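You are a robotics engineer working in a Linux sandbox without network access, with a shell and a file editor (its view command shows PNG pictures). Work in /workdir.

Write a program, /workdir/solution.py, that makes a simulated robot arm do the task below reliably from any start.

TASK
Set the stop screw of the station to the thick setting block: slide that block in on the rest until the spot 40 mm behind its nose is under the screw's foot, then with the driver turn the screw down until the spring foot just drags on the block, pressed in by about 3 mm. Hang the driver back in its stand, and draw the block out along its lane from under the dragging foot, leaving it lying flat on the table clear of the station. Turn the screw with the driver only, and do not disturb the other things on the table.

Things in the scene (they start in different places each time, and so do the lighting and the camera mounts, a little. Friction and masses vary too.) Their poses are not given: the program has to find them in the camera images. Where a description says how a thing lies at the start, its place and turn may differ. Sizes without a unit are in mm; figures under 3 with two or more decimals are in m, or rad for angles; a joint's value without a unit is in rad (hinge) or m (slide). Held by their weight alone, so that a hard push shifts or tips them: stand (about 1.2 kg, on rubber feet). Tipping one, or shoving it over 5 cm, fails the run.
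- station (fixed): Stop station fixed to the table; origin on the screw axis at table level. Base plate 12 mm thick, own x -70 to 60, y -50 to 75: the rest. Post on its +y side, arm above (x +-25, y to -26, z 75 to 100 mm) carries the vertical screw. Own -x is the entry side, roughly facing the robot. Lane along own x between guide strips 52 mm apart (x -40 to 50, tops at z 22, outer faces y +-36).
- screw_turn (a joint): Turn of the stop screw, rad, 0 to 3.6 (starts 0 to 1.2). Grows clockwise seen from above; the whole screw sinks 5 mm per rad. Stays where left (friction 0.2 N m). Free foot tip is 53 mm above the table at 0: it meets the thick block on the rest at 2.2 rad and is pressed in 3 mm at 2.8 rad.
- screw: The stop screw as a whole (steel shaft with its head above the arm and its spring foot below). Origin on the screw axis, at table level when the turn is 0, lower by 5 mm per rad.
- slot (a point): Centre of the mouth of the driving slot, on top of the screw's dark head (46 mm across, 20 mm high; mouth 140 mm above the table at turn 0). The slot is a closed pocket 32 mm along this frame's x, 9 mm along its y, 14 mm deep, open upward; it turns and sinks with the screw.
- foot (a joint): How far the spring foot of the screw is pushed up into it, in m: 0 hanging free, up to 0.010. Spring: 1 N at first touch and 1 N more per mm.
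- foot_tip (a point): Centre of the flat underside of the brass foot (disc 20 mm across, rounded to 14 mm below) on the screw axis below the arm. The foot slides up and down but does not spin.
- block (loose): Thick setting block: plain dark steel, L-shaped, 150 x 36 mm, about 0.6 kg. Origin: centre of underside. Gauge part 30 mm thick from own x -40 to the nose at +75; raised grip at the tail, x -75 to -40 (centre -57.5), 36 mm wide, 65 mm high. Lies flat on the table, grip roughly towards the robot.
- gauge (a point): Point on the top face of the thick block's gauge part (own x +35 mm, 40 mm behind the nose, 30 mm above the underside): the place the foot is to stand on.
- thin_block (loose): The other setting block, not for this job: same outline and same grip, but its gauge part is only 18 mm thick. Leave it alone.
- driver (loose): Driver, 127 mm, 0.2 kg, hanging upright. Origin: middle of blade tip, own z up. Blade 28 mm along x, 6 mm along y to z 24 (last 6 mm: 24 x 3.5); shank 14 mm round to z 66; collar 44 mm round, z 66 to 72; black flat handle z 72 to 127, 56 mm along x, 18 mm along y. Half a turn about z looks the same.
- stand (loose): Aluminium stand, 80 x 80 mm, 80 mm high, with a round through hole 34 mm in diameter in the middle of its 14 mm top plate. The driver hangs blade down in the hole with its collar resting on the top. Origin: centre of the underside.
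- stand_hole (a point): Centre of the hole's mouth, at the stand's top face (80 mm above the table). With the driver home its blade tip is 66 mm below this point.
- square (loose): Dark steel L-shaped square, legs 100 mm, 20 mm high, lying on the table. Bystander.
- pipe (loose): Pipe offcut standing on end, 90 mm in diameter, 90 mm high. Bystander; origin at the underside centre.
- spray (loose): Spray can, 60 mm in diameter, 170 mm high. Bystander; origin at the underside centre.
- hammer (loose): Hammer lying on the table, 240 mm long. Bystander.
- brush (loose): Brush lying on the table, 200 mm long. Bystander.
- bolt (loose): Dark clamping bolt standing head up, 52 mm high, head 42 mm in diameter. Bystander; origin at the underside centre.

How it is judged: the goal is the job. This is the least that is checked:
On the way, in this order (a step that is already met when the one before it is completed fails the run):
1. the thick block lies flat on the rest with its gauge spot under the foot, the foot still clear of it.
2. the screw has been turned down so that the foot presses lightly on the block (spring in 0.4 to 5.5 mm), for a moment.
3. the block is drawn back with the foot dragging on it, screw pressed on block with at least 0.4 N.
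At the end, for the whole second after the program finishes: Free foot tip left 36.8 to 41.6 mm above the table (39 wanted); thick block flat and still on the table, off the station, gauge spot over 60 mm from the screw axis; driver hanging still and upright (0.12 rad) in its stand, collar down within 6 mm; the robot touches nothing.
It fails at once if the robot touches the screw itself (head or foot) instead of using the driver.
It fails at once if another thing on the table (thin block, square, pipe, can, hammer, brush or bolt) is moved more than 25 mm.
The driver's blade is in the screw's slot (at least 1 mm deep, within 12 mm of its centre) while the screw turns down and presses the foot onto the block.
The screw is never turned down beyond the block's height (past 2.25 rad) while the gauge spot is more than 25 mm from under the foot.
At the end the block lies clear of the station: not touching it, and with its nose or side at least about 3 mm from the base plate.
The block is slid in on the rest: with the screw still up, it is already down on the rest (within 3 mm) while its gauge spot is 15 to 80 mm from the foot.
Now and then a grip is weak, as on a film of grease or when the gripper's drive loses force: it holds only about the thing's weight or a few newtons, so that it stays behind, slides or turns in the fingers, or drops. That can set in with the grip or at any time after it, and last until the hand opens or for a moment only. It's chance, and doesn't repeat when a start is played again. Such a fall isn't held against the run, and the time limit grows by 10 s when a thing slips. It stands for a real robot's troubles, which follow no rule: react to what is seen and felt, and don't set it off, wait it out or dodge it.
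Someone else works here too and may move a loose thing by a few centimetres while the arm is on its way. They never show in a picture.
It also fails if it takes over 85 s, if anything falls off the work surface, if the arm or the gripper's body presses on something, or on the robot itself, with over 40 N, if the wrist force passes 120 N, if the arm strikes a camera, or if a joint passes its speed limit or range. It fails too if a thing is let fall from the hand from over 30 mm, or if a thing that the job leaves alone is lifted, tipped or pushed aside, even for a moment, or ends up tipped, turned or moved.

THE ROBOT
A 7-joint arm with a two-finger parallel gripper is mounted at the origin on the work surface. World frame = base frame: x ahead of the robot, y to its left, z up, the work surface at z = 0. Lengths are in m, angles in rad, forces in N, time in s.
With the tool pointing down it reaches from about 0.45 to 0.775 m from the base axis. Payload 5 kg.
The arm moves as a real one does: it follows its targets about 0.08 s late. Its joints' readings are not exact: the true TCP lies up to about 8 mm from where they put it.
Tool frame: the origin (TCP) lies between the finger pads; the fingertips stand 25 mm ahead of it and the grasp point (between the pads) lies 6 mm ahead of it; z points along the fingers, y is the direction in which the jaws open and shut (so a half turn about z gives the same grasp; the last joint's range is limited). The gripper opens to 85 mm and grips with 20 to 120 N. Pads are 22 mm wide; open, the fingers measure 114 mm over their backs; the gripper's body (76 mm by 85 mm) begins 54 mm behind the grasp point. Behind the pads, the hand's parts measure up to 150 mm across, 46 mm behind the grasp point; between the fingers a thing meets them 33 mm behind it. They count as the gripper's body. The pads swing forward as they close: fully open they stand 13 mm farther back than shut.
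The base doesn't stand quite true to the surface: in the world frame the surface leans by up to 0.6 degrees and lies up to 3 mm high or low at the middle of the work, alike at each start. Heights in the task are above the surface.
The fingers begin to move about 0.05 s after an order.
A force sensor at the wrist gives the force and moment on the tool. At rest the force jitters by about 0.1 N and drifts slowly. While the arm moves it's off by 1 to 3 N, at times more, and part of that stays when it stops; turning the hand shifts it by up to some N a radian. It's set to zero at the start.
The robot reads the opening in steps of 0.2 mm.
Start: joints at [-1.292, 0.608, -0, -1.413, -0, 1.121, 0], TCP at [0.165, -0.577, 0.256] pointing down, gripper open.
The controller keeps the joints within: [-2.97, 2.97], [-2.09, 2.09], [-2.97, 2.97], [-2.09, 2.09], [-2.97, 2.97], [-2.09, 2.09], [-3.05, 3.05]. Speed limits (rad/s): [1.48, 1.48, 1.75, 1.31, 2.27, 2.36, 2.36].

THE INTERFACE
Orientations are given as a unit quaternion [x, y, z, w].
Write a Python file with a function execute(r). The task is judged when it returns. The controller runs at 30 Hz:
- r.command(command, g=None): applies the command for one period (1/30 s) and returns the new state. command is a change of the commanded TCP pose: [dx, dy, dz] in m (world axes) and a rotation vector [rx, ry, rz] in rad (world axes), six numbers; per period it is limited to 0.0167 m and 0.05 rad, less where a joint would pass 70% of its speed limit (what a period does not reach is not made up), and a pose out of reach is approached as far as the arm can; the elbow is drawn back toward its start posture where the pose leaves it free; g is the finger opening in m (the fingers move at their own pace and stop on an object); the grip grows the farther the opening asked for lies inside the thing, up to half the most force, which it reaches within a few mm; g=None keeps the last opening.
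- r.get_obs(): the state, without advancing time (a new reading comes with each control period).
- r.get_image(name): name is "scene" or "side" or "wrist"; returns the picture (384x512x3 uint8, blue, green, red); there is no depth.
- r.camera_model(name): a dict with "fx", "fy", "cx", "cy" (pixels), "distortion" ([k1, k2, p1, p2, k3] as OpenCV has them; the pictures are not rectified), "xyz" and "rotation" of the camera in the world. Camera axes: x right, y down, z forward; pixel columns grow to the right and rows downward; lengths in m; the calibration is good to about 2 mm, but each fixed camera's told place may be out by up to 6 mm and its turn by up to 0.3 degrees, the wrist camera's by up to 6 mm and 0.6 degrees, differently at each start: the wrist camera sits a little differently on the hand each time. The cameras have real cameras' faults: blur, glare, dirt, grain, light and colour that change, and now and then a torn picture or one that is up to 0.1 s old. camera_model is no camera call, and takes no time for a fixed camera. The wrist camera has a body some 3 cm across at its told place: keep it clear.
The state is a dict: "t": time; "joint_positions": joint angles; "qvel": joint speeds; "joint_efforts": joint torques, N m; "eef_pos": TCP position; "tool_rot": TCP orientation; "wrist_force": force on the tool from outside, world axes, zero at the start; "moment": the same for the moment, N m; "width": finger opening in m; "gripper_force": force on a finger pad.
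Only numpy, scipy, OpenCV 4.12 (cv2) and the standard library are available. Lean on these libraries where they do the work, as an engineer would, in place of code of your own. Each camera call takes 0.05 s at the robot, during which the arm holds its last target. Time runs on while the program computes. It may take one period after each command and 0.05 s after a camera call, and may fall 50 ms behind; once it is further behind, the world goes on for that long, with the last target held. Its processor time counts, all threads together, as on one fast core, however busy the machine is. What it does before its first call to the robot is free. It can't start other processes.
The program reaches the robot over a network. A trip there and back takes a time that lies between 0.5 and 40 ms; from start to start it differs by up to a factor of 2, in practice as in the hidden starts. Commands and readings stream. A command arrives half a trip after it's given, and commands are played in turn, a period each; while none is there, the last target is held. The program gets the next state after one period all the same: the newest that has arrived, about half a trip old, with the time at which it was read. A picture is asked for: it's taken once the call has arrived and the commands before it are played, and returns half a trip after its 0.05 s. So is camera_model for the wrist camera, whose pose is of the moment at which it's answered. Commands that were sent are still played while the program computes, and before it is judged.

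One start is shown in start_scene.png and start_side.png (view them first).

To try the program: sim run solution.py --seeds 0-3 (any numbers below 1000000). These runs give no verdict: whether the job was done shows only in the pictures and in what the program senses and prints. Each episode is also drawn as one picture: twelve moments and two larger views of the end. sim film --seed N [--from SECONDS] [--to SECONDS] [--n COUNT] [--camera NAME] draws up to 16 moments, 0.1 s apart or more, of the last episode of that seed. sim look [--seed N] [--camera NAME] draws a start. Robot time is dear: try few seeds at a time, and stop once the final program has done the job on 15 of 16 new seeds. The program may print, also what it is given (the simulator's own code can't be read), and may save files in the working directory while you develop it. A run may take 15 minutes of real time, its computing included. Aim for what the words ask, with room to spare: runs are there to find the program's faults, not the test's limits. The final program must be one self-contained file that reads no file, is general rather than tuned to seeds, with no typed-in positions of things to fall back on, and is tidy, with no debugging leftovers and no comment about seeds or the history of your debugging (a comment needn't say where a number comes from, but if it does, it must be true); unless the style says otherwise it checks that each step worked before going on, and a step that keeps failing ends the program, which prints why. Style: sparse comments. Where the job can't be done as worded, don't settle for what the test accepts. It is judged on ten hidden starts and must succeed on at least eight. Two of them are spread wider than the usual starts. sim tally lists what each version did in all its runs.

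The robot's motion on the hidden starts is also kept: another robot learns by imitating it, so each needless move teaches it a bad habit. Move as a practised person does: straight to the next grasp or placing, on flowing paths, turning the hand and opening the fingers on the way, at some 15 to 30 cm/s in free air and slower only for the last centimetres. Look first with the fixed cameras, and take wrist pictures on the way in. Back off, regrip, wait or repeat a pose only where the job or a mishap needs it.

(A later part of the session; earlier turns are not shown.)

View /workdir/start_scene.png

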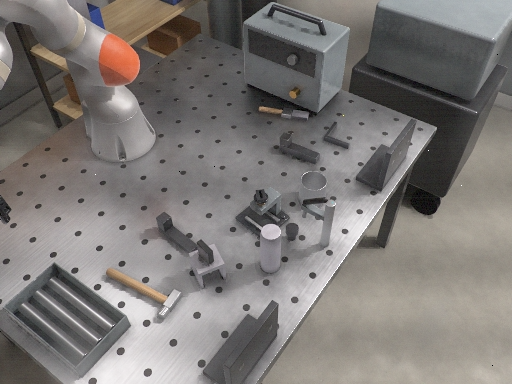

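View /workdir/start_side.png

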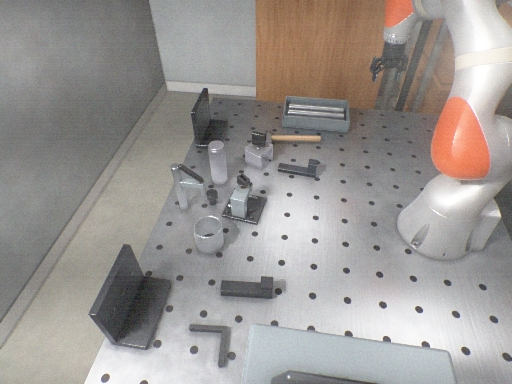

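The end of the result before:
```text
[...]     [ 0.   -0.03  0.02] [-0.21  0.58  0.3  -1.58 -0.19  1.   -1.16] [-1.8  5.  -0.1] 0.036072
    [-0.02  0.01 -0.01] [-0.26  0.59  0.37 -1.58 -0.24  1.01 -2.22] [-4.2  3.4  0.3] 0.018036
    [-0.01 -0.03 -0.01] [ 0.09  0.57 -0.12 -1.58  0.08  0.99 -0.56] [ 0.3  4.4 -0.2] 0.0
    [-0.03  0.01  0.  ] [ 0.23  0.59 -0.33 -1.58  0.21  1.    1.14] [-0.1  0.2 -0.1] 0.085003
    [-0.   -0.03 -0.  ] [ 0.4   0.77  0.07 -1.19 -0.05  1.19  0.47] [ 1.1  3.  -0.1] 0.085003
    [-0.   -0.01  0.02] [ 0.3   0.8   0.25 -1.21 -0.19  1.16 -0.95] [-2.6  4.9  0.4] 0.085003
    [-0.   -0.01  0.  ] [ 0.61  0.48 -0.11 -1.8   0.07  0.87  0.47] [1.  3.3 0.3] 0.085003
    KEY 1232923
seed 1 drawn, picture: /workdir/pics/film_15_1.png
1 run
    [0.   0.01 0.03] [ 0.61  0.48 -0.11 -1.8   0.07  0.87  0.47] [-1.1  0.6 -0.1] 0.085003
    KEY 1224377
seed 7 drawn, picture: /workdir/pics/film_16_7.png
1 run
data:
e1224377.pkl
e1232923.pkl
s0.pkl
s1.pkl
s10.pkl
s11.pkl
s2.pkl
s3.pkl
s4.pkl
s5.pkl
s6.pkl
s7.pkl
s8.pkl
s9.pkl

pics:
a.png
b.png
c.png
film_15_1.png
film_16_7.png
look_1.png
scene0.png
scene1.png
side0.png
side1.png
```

```bash
cd /workdir; mv data/e1232923.pkl data/e1.pkl; mv data/e1224377.pkl data/e7.pkl; python3 - <<'E'
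import pickle,cv2,numpy as np
for s in (1,7):
    d=pickle.load(open(f'data/e{s}.pkl','rb'))
    ims=[x[1] for x in d['shots']]
    print(len(ims))
    cv2.imwrite(f'pics/e{s}.png',np.vstack([np.hstack(ims[i:i+4]) for i in range(0,16,4)]))
    for x in d['shots'][:4]: print(x[0],[round(o['t'],3) for o in x[3:]])
    L=d['log']
    for i in range(20,40): print(round(L[i][2]['t'],3),np.round((L[i][2]['eef_pos']-L[i][0])*1000,1),np.round((L[i][0]-L[i-1][0])*1000,1),L[i][2]['wrist_force'].round(1))
E
```

View /workdir/pics/e1.png

View /workdir/pics/e7.png

```text
16
mid [1.583, 1.642, 1.658]
rest [3.058, 3.117, 3.133]
mid [3.6, 3.667, 3.675]
rest [4.375, 4.442, 4.45]
1.083 [-11.7 -12.8   0.8] [ 4.6  4.9 -0.3] [-0.6  0.1  0.4]
1.117 [-12.1 -13.2   0.8] [ 4.7  5.1 -0.3] [-0.4 -0.3 -0.2]
1.15 [-12.5 -13.7   0.8] [ 4.8  5.3 -0.3] [-0.7 -0.3 -0.9]
1.183 [-12.9 -14.1   0.8] [ 5.   5.4 -0.3] [-0.7  0.  -0.3]
1.217 [-13.2 -14.5   0.9] [ 5.1  5.5 -0.3] [ 0.   0.2 -0. ]
1.25 [-13.6 -14.9   0.9] [ 5.2  5.7 -0.3] [0.3 0.1 0.2]
1.283 [-13.9 -15.2   0.9] [ 5.3  5.8 -0.3] [0.5 0.6 0.3]
1.317 [-14.1 -15.5   0.9] [ 5.4  5.9 -0.3] [0.3 0.1 0.8]
1.35 [-14.4 -15.8   0.9] [ 5.5  5.9 -0.4] [0.3 0.2 0.3]
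1.383 [-14.6 -16.    1. ] [ 5.5  6.  -0.4] [1.1 0.9 0.4]
1.417 [-14.8 -16.2   1. ] [ 5.6  6.1 -0.4] [ 1.1  0.5 -0.2]
1.45 [-14.9 -16.4   1. ] [ 5.6  6.1 -0.4] [ 1.5  1.2 -0.5]
1.483 [-15.  -16.5   1. ] [ 5.7  6.2 -0.4] [1.  0.9 0.4]
1.517 [-15.1 -16.7   1. ] [ 5.7  6.2 -0.4] [0.6 0.3 0.2]
1.55 [-15.2 -16.7   1. ] [ 5.7  6.2 -0.4] [0.7 1.2 0.2]
1.583 [-15.2 -16.8   1. ] [ 5.7  6.2 -0.4] [ 0.3  1.6 -0.7]
1.692 [-7.1 -7.9  0.5] [ 5.7  6.2 -0.4] [ 2.8  3.  -0.2]
1.725 [-11.  -12.    0.8] [ 5.7  6.2 -0.4] [-2.8 -2.4  0.2]
1.758 [-13.4 -14.7   0.9] [ 5.6  6.1 -0.4] [-2.6 -1.9  0.1]
1.792 [-14.5 -15.9   0.9] [ 5.6  6.1 -0.4] [-1.5  0.5  0.4]
16
mid [1.633, 1.708, 1.725]
rest [3.125, 3.2, 3.217]
mid [3.683, 3.758, 3.775]
rest [4.475, 4.55, 4.567]
1.133 [-11.7 -12.8   0.8] [ 4.6  4.9 -0.3] [-0.3 -0.  -0. ]
1.167 [-12.1 -13.3   0.8] [ 4.7  5.1 -0.3] [-0.2 -0.2 -0.4]
1.2 [-12.5 -13.7   0.8] [ 4.8  5.3 -0.3] [ 0.  -0.3 -0. ]
1.233 [-12.9 -14.1   0.8] [ 5.   5.4 -0.3] [-0.2  0.5 -0.3]
1.267 [-13.3 -14.5   0.9] [ 5.1  5.5 -0.3] [-0.2 -0.   0.1]
1.3 [-13.6 -14.9   0.9] [ 5.2  5.7 -0.3] [-0.7 -0.3  0.1]
1.333 [-13.8 -15.2   0.9] [ 5.3  5.8 -0.3] [-1.2 -0.2 -0.1]
1.367 [-14.1 -15.5   0.9] [ 5.4  5.9 -0.3] [-1.  -0.7 -0.4]
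1.4 [-14.4 -15.8   1. ] [ 5.5  5.9 -0.4] [-0.4 -0.2 -0.6]
1.433 [-14.6 -16.    1. ] [ 5.5  6.  -0.4] [ 0.1 -0.5 -0.1]
1.467 [-14.8 -16.2   1. ] [ 5.6  6.1 -0.4] [-0.3  0.8  0.3]
1.5 [-14.9 -16.4   1. ] [ 5.6  6.1 -0.4] [-0.4  0.8  0.3]
1.533 [-15.  -16.5   1. ] [ 5.7  6.2 -0.4] [-0.6 -1.   0.9]
1.567 [-15.1 -16.6   1. ] [ 5.7  6.2 -0.4] [-0.3 -1.3  0.2]
1.6 [-15.2 -16.7   1. ] [ 5.7  6.2 -0.4] [-1.1 -0.9  0. ]
1.633 [-15.2 -16.8   1. ] [ 5.7  6.2 -0.4] [-1.3  0.4 -0.1]
1.758 [-6.4 -7.3  0.5] [ 5.7  6.2 -0.4] [1.2 0.7 0.6]
1.792 [-10.7 -11.7   0.7] [ 5.7  6.2 -0.4] [-4.1 -4.4  0.7]
1.825 [-13.4 -14.6   0.9] [ 5.6  6.1 -0.4] [-3.8 -3.2  0.3]
1.858 [-14.5 -15.8   0.9] [ 5.6  6.1 -0.4] [-2.8 -1.9  0.3]
```

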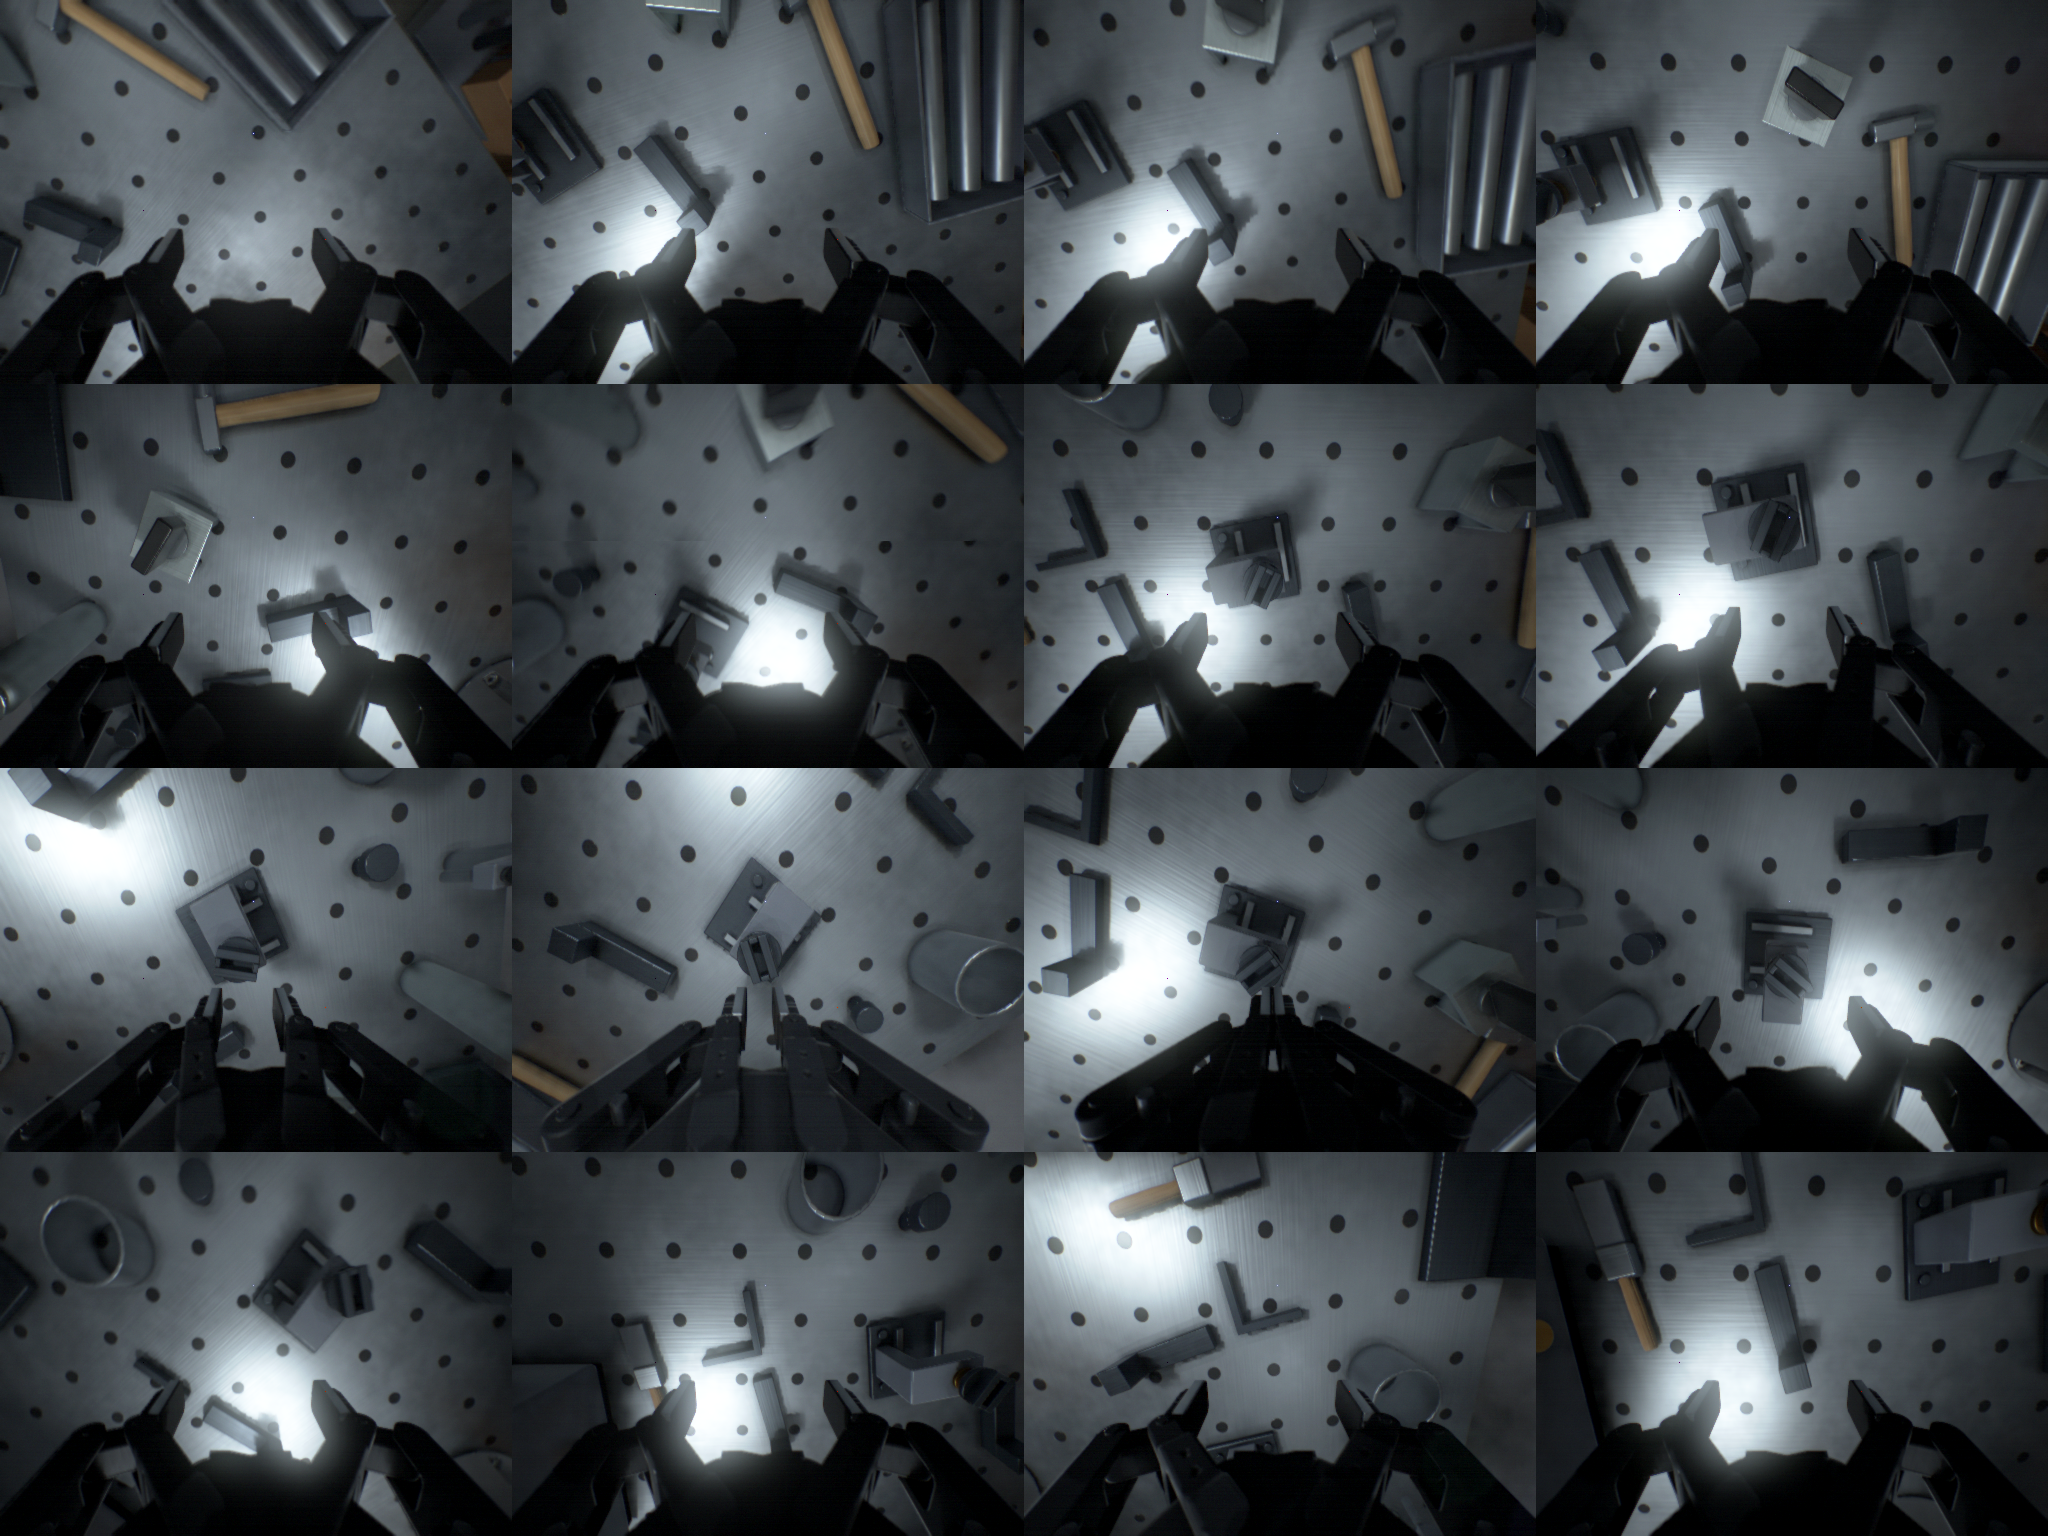

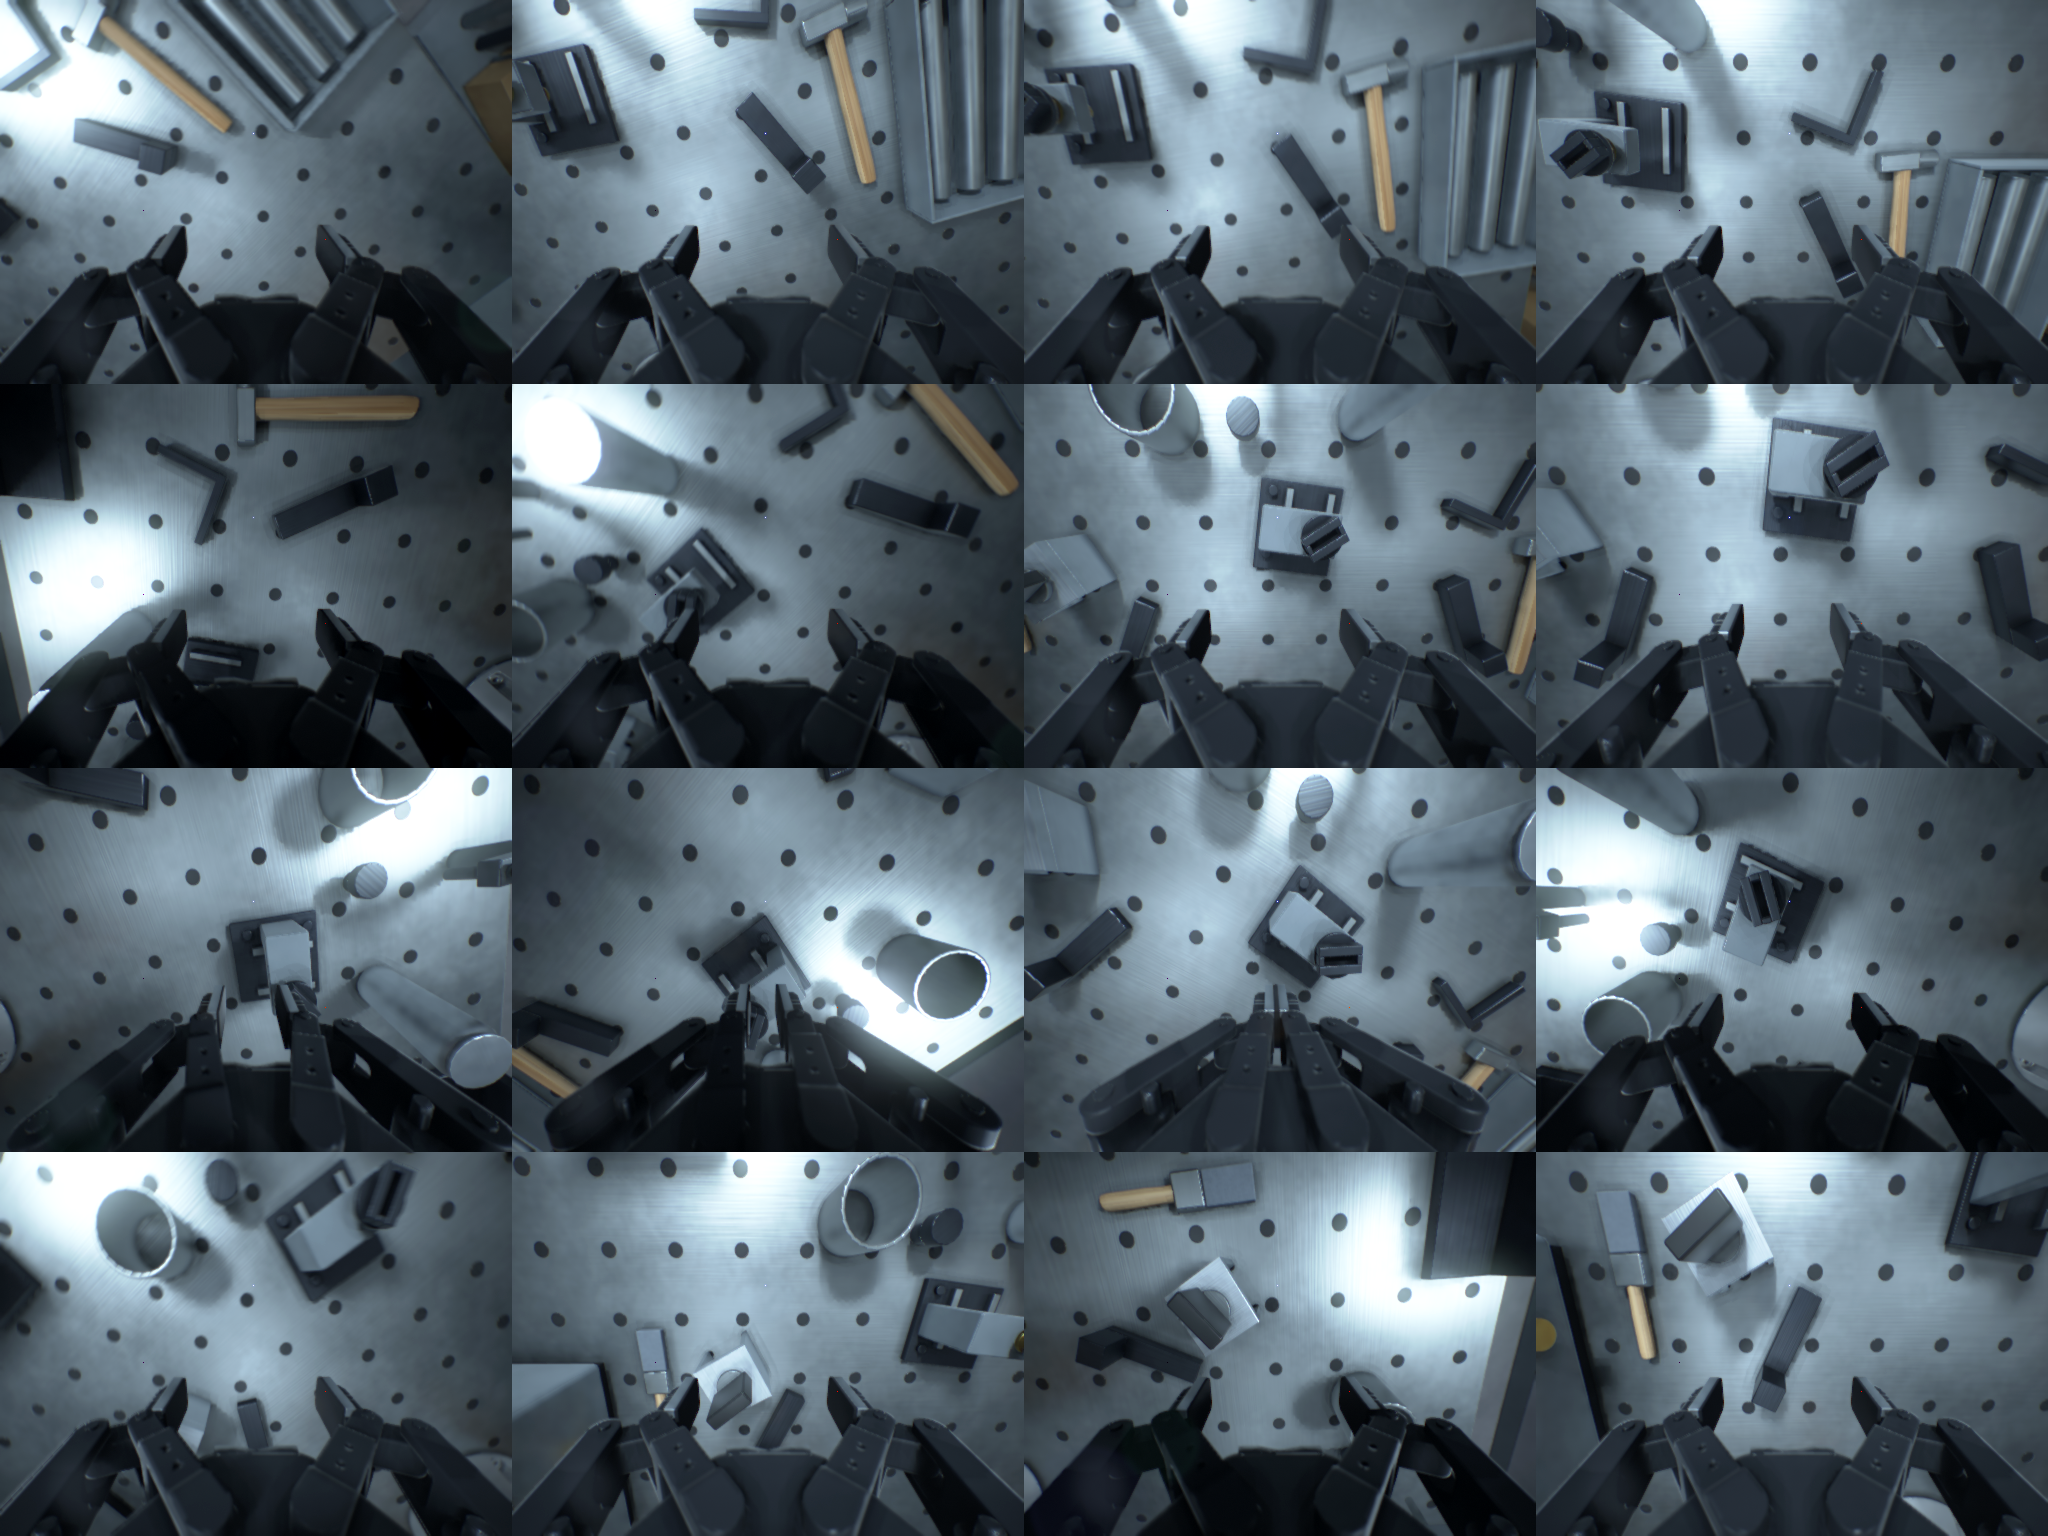

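```bash
cd /workdir; python3 - <<'E'
import pickle,cv2,numpy as np
D={s:pickle.load(open(f'data/e{s}.pkl','rb')) for s in (1,7)}
def c(s,i,x,y,h=75):
    im=D[s]['shots'][i][1]; x=int(np.clip(x,h,512-h)); y=int(np.clip(y,h,384-h))
    a=cv2.resize(im[y-h:y+h,x-h:x+h],(600,600),interpolation=cv2.INTER_CUBIC)
    return ((a/255.)**.6*255).astype(np.uint8)
ims=[c(7,7,290,95),c(1,7,225,135),c(1,9,250,160),c(7,12,340,80),c(1,15,440,80),c(7,14,190,160),c(1,3,270,95),c(7,15,185,85),c(7,6,160,260)]
cv2.imwrite('pics/a.png',np.vstack([np.hstack(ims[i:i+3]) for i in (0,3,6)]))
E
```

View /workdir/pics/a.png

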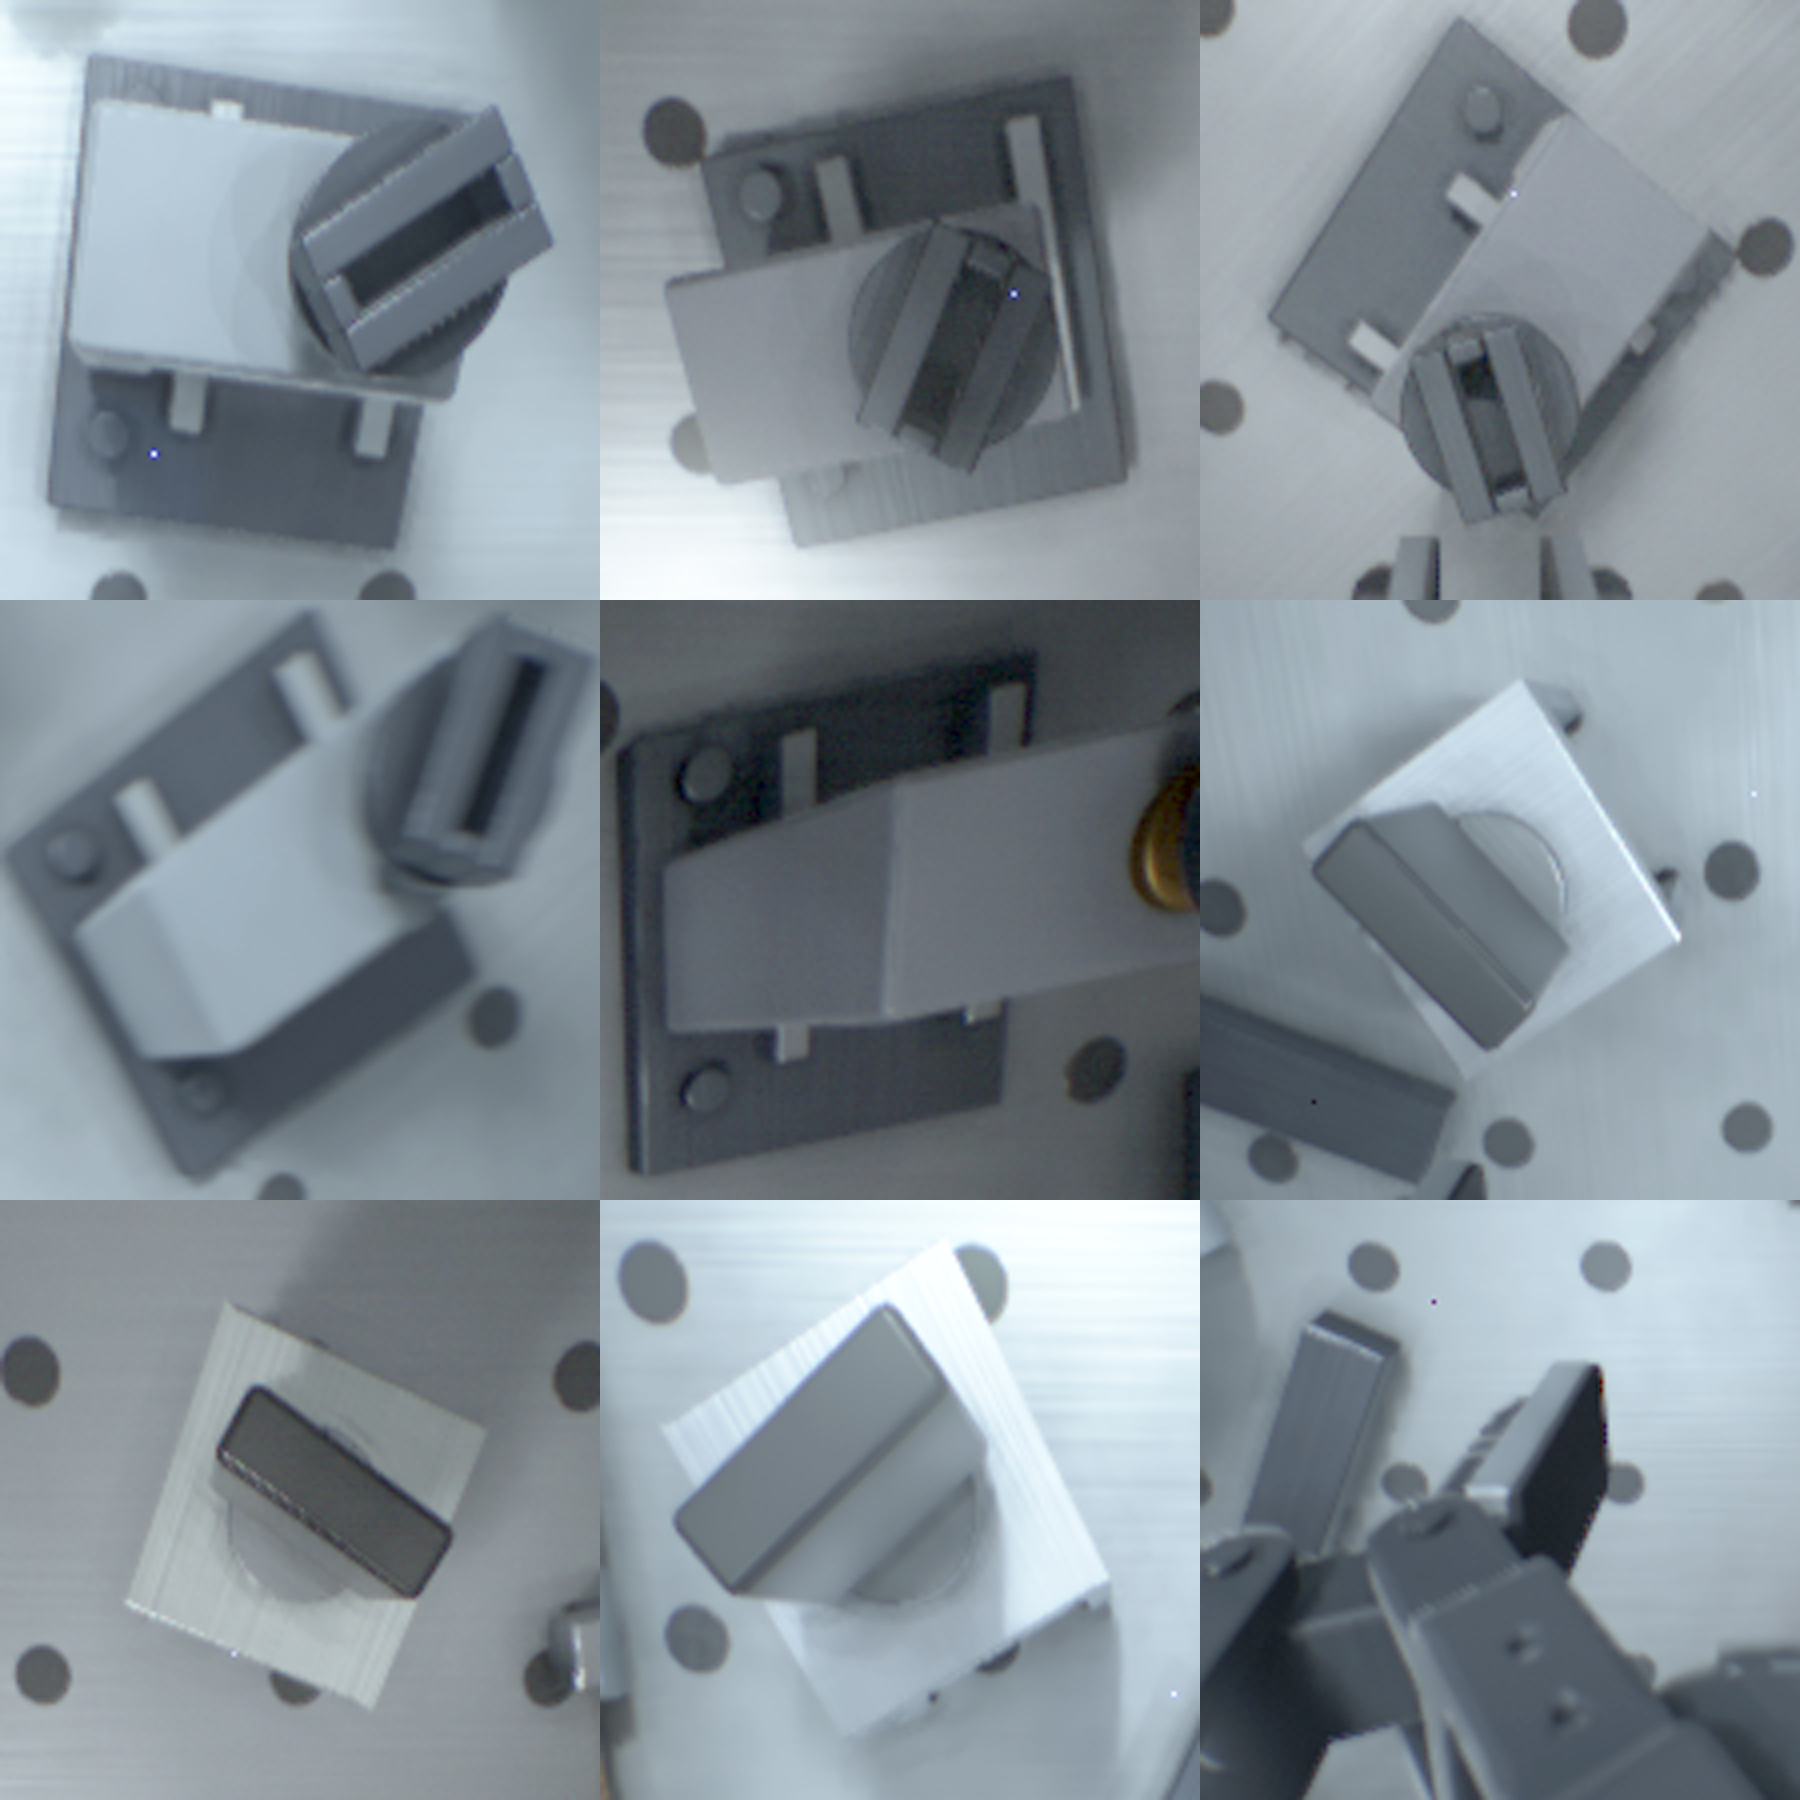

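```bash
cd /workdir/dev; cat > vis0.py <<'E'
import numpy as np, cv2
from scipy.spatial.transform import Rotation as Rot
from scipy.optimize import least_squares

PITCH, HOLE_R = 0.100, 0.010

def pose(p=(0, 0, 0), rot=None):
    T = np.eye(4)
    T[:3, 3] = p
    if rot is not None:
        T[:3, :3] = rot.as_matrix()
    return T
def twist(v): return pose(v[:3], Rot.from_rotvec(v[3:6]))
def untwist(T): return np.r_[T[:3,3], Rot.from_matrix(T[:3,:3]).as_rotvec()]
def apply(T, P): return P @ T[:3, :3].T + T[:3, 3]
inv=np.linalg.inv

class View:
    def __init__(self, image, model, T):
        self.m, self.T = model, T
        self.gray = image.astype(np.float32).mean(2)
    def project(self, P, T=None):
        T = self.T if T is None else T
        c = (P - T[:3, 3]) @ T[:3, :3]
        z = np.maximum(c[..., 2], 1e-3)
        x, y = c[..., 0] / z, c[..., 1] / z
        k1, k2, p1, p2, k3 = self.m['distortion']
        if k1:
            r2 = np.minimum(x * x + y * y, 1.2)
            f = 1 + r2 * (k1 + r2 * (k2 + r2 * k3))
            x, y = x * f + 2 * p1 * x * y + p2 * (r2 + 2 * x * x), y * f + p1 * (r2 + 2 * y * y) + 2 * p2 * x * y
        return np.stack([x * self.m['fx'] + self.m['cx'], y * self.m['fy'] + self.m['cy']], -1)
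    def sample(self, uv, img=None):
        return cv2.remap(self.gray if img is None else img, uv.astype(np.float32), None, cv2.INTER_LINEAR, borderMode=cv2.BORDER_REPLICATE)

def find_holes(v, nodes, reach, res=.0015):
    uv=v.project(nodes); nodes=nodes[(uv[:,0]>8)&(uv[:,0]<503)&(uv[:,1]>8)&(uv[:,1]<375)]
    t=int(round(.016/res)); k=int(round(reach/res)); n=t+k
    a=np.arange(-n,n+1)*res
    off=np.stack([*np.meshgrid(a,a),np.zeros((2*n+1,)*2)],-1)
    pat=v.sample(v.project((nodes[:,None,None]+off).reshape(-1,2*n+1,3)))
    tm=np.clip((np.linalg.norm(off[k:-k,k:-k],axis=2)-HOLE_R)/.003,-.5,.5).astype(np.float32)
    s=cv2.matchTemplate(np.vstack([pat,np.zeros((2*t,2*n+1),np.float32)]),tm,cv2.TM_CCOEFF_NORMED).reshape(len(nodes),2*n+1,-1)[:,:2*k+1]
    out=[]
    for P,m in zip(nodes,s):
        i,j=np.unravel_index(m.argmax(),m.shape)
        if 0<i<2*k and 0<j<2*k and m[i,j]>.85:
            dx=.5*(m[i,j-1]-m[i,j+1])/(m[i,j-1]-2*m[i,j]+m[i,j+1]); dy=.5*(m[i-1,j]-m[i+1,j])/(m[i-1,j]-2*m[i,j]+m[i+1,j])
            out.append((P,P+[(j-k+dx)*res,(i-k+dy)*res,0],m[i,j]))
    return np.array([o[0] for o in out]),np.array([o[1] for o in out]),np.array([o[2] for o in out])
def locate(v,nodes,reach=.025):
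    for rr in (reach,.006):
        P,Q,s=find_holes(v,nodes,rr)
        uv=v.project(Q); T0=v.T
        f=least_squares(lambda x:(v.project(P,T0@twist(x))-uv).ravel(),np.zeros(6),loss='cauchy',f_scale=.4)
        v.T=T0@twist(f.x)
    return P,uv,f.fun.reshape(-1,2),s
DH=[(.36,'z',1),(0,'y',1),(.42,'z',1),(0,'y',-1),(.4,'z',1),(0,'y',1),(.275,'z',1)]
def fk(q):
    T=np.eye(4)
    for (d,ax,s),a in zip(DH,q): T=T@pose((0,0,d),Rot.from_euler(ax,s*a))
    return T
E
cat > t1.py <<'E'
from vis0 import *
import pickle
np.set_printoptions(precision=2,suppress=True,linewidth=150)
def mT(m): return pose(m['xyz'],Rot.from_quat(m['rotation']))
G=np.array([(x,y,0) for x in np.arange(-.2,1,.1) for y in np.arange(-.8,.9,.1)])
for s in range(12):
    d=pickle.load(open(f'../data/s{s}.pkl','rb'))
    for n in('scene','side'):
        v=View(d[n][0],d[n+'_m'],mT(d[n+'_m']))
        P,Q,sc=find_holes(v,G,.045); ph=np.median(Q-P,0)
        T0=v.T; P,uv,r,sc=locate(v,G+[-.005,.005,0])
        print(s,n,ph*1000,len(P),np.median(sc).round(2),r.std(0),(v.T-T0)[:3,3]*1000,np.degrees(untwist(v.T@inv(T0))[3:]))
for s in (1,7):
    d=pickle.load(open(f'../data/e{s}.pkl','rb'))
    for tag,im,m,a,b,c in d['shots']:
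        v=View(im,m,mT(m)); T0=v.T
        P,uv,r,sc=locate(v,G+[-.005,.005,0])
        E=pose(b['eef_pos'],Rot.from_quat(b['tool_rot']))
        print(tag,len(P),np.median(sc).round(2),r.std(0),(v.T-T0)[:3,3]*1000,np.degrees(untwist(v.T@inv(T0))[3:]), untwist(inv(fk(b['joint_positions']))@E)*1000)
E
python3 t1.py
```

```text
0 scene [-10.63   9.59   0.  ] 103 0.95 [0.11 0.08] [-7.29 20.02  4.73] [-0.66 -0.35  0.16]
0 side [-2.24  6.57  0.  ] 88 0.95 [0.12 0.16] [-9.12 15.65 -3.79] [-0.68 -0.4  -0.  ]
1 scene [2.47 0.8  0.  ] 101 0.95 [0.1  0.07] [-8.02 16.57 11.52] [-0.61 -0.03 -0.02]
1 side [-0.73  3.01  0.  ] 90 0.95 [0.12 0.14] [-9.31 14.73 -3.45] [-0.49 -0.26  0.06]
2 scene [-2.02  8.57  0.  ] 102 0.96 [0.12 0.07] [-4.78 14.54 12.05] [-0.75 -0.07  0.01]
2 side [ 9.86 10.42  0.  ] 93 0.95 [0.08 0.06] [-10.44  11.08  -4.12] [-0.65  0.14 -0.13]
3 scene [ 1.72 -4.33  0.  ] 105 0.95 [0.1  0.06] [-6.55 11.06 10.43] [-0.32 -0.02 -0.16]
3 side [-0.72 -1.25  0.  ] 78 0.95 [0.09 0.06] [-7.54  8.76 -5.81] [-0.25 -0.07  0.1 ]
4 scene [-9.45  3.94  0.  ] 105 0.95 [0.11 0.07] [-5.73 14.19  5.9 ] [-0.49 -0.23 -0.09]
4 side [0.77 4.85 0.  ] 89 0.93 [0.12 0.1 ] [-7.6  17.44 -3.18] [-0.71 -0.25 -0.18]
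5 scene [-2.96 -4.38  0.  ] 91 0.94 [0.13 0.09] [-9.49 14.37  8.15] [-0.33 -0.21 -0.17]
5 side [0.96 3.1  0.  ] 84 0.95 [0.1  0.06] [-5.35 16.48 -7.83] [-0.71 -0.04 -0.1 ]
6 scene [ 0.37 -0.06  0.  ] 109 0.95 [0.11 0.07] [-8.87 12.86  6.28] [-0.45  0.02 -0.2 ]
6 side [0.95 3.96 0.  ] 94 0.95 [0.09 0.06] [-5.95  9.37 -6.85] [-0.47  0.08  0.09]
7 scene [-4.17  5.61  0.  ] 103 0.96 [0.09 0.06] [-5.98 14.38  9.45] [-0.5  -0.26  0.13]
7 side [1.55 2.42 0.  ] 86 0.95 [0.12 0.07] [-6.49 11.8  -6.74] [-0.52 -0.14 -0.19]
8 scene [14.48 -7.91  0.  ] 110 0.96 [0.09 0.08] [-10.01  14.16  11.17] [-0.24  0.06  0.11]
8 side [-3.   -7.18  0.  ] 86 0.95 [0.1  0.09] [-6.95 17.5  -6.55] [-0.38 -0.24  0.04]
9 scene [-4.13  7.44  0.  ] 101 0.96 [0.11 0.07] [-3.15 15.23  8.18] [-0.7  -0.   -0.01]
9 side [ 2.6  14.29  0.  ] 89 0.95 [0.12 0.14] [-8.24 13.41 -1.19] [-0.78 -0.27 -0.25]
10 scene [5.22 6.43 0.  ] 101 0.95 [0.09 0.08] [-7.75 13.25  6.  ] [-0.55  0.09  0.09]
10 side [-0.9   9.72  0.  ] 86 0.94 [0.11 0.14] [-8.37 11.47 -7.55] [-0.78 -0.3  -0.06]
11 scene [-6.36 -5.3   0.  ] 112 0.96 [0.08 0.06] [-5.34 16.47 11.58] [-0.42 -0.25 -0.15]
11 side [ 6.05 -0.85  0.  ] 96 0.95 [0.11 0.11] [-10.91  16.14  -9.67] [-0.61 -0.16 -0.2 ]
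mid 29 0.96 [0.66 0.41] [-20.91  -9.84  -1.27] [ 0.02  0.57 -1.81] [   0.      0.     -0.6     0.      0.   3141.59]
rest 25 0.96 [0.16 0.19] [-8.17  2.44 -2.06] [-0.49  0.52  0.24] [   0.      0.     -0.6    -0.      0.   3141.59]
mid 20 0.95 [0.53 0.38] [-20.19  -4.69  -3.04] [-0.42  0.56 -1.23] [  -0.      0.     -0.6    -0.      0.   3141.59]
rest 18 0.96 [0.16 0.11] [-7.23  1.58 -2.96] [-0.61  0.45  0.27] [  -0.      0.     -0.6    -0.      0.   3141.59]
rest 23 0.97 [0.18 0.13] [-12.26   3.44  -1.09] [-0.68  0.73  0.21] [   0.      0.     -0.6     0.     -0.   3141.59]
mid 9 0.95 [2.5  0.86] [ 26.4  -10.2  -26.72] [-3.07  7.07 -5.31] [   0.      0.     -0.6     0.      0.   3141.59]
rest 23 0.97 [0.16 0.18] [-5.56  1.   -4.59] [-0.91  0.42  0.26] [   0.      0.     -0.6     0.      0.   3141.59]
rest 15 0.96 [0.16 0.15] [-5.54  1.01 -4.23] [-0.89  0.47  0.27] [   0.      0.     -0.6     0.      0.   3141.59]
rest 20 0.96 [0.13 0.2 ] [-3.42  5.65 -4.99] [-0.73  0.39  0.22] [  -0.      0.     -0.6    -0.      0.   3141.59]
rest 22 0.97 [0.09 0.14] [-6.43  9.19 -4.21] [-0.73  0.51  0.25] [  -0.     -0.     -0.6    -0.     -0.   3141.59]
rest 21 0.95 [0.16 0.21] [-4.16  2.01 -4.73] [-0.85  0.39  0.22] [   0.      0.     -0.6     0.      0.   3141.59]
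rest 23 0.95 [0.19 0.19] [-10.75   1.77  -2.32] [-0.98  0.57  0.2 ] [   0.     -0.     -0.6     0.     -0.   3141.59]
mid 21 0.96 [0.83 0.54] [-14.9  -17.61  -4.38] [-1.06  0.01 -3.16] [   0.     -0.     -0.6     0.      0.   3141.59]
rest 22 0.96 [0.24 0.19] [-3.91  0.97 -7.13] [-1.27  0.17  0.21] [   0.     -0.     -0.6     0.      0.   3141.59]
rest 21 0.96 [0.15 0.14] [-2.08  6.42 -8.35] [-1.1   0.18  0.22] [  -0.      0.     -0.6    -0.      0.   3141.59]
rest 17 0.95 [0.2  0.15] [-4.21  0.66 -6.02] [-1.22  0.14  0.26] [   0.      0.     -0.6     0.      0.   3141.59]
mid 32 0.95 [0.9 0.3] [-24.14  -7.     0.42] [-0.08 -0.09 -1.97] [   0.      0.     -0.6     0.      0.   3141.59]
rest 25 0.96 [0.14 0.16] [-9.12  4.36 -2.36] [-0.28  0.36  0.05] [   0.      0.     -0.6     0.      0.   3141.59]
mid 22 0.95 [0.9  0.15] [-23.21  -5.17  -4.43] [ 0.14  0.2  -1.56] [  -0.      0.     -0.6     0.      0.   3141.59]
rest 20 0.96 [0.13 0.11] [-8.66  3.07 -3.18] [-0.36  0.37  0.06] [  -0.      0.     -0.6     0.      0.   3141.59]
rest 23 0.97 [0.13 0.21] [-10.16   6.37  -1.39] [-0.88  0.53  0.05] [   0.     -0.     -0.6     0.     -0.   3141.59]
mid 22 0.95 [0.71 0.83] [-14.39 -13.08  -2.73] [-0.87  0.08 -4.07] [   0.      0.     -0.6     0.      0.   3141.59]
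rest 22 0.96 [0.21 0.18] [-7.62  2.29 -4.59] [-0.65  0.23  0.03] [   0.      0.     -0.6     0.      0.   3141.59]
rest 15 0.95 [0.29 0.23] [-7.7   1.99 -4.08] [-0.58  0.26  0.06] [   0.      0.     -0.6     0.      0.   3141.59]
rest 21 0.96 [0.17 0.17] [-4.92  4.06 -5.08] [-0.57  0.63  0.09] [  -0.      0.     -0.6    -0.      0.   3141.59]
rest 23 0.96 [0.11 0.18] [-4.71  5.75 -4.11] [-0.71  0.89  0.05] [  -0.     -0.     -0.6    -0.     -0.   3141.59]
rest 19 0.96 [0.13 0.27] [-6.21  2.6  -4.76] [-0.62  0.42  0.07] [  -0.      0.     -0.6     0.      0.   3141.59]
rest 20 0.97 [0.14 0.41] [-9.51  4.03 -2.55] [-1.04  0.3   0.  ] [   0.     -0.     -0.6     0.     -0.   3141.59]
mid 21 0.95 [0.85 0.71] [-16.29 -11.66  -3.63] [-1.45 -0.59 -3.32] [   0.     -0.     -0.6     0.     -0.   3141.59]
rest 24 0.96 [0.2  0.22] [-5.05  1.96 -7.39] [-0.97  0.12  0.05] [   0.      0.     -0.6     0.      0.   3141.59]
rest 21 0.96 [0.2  0.13] [-2.77  3.81 -8.46] [-0.89  0.51  0.08] [  -0.      0.     -0.6    -0.      0.   3141.59]
rest 21 0.95 [0.21 0.17] [-6.2   2.19 -6.07] [-0.99 -0.04  0.07] [   0.      0.     -0.6     0.      0.   3141.59]
```

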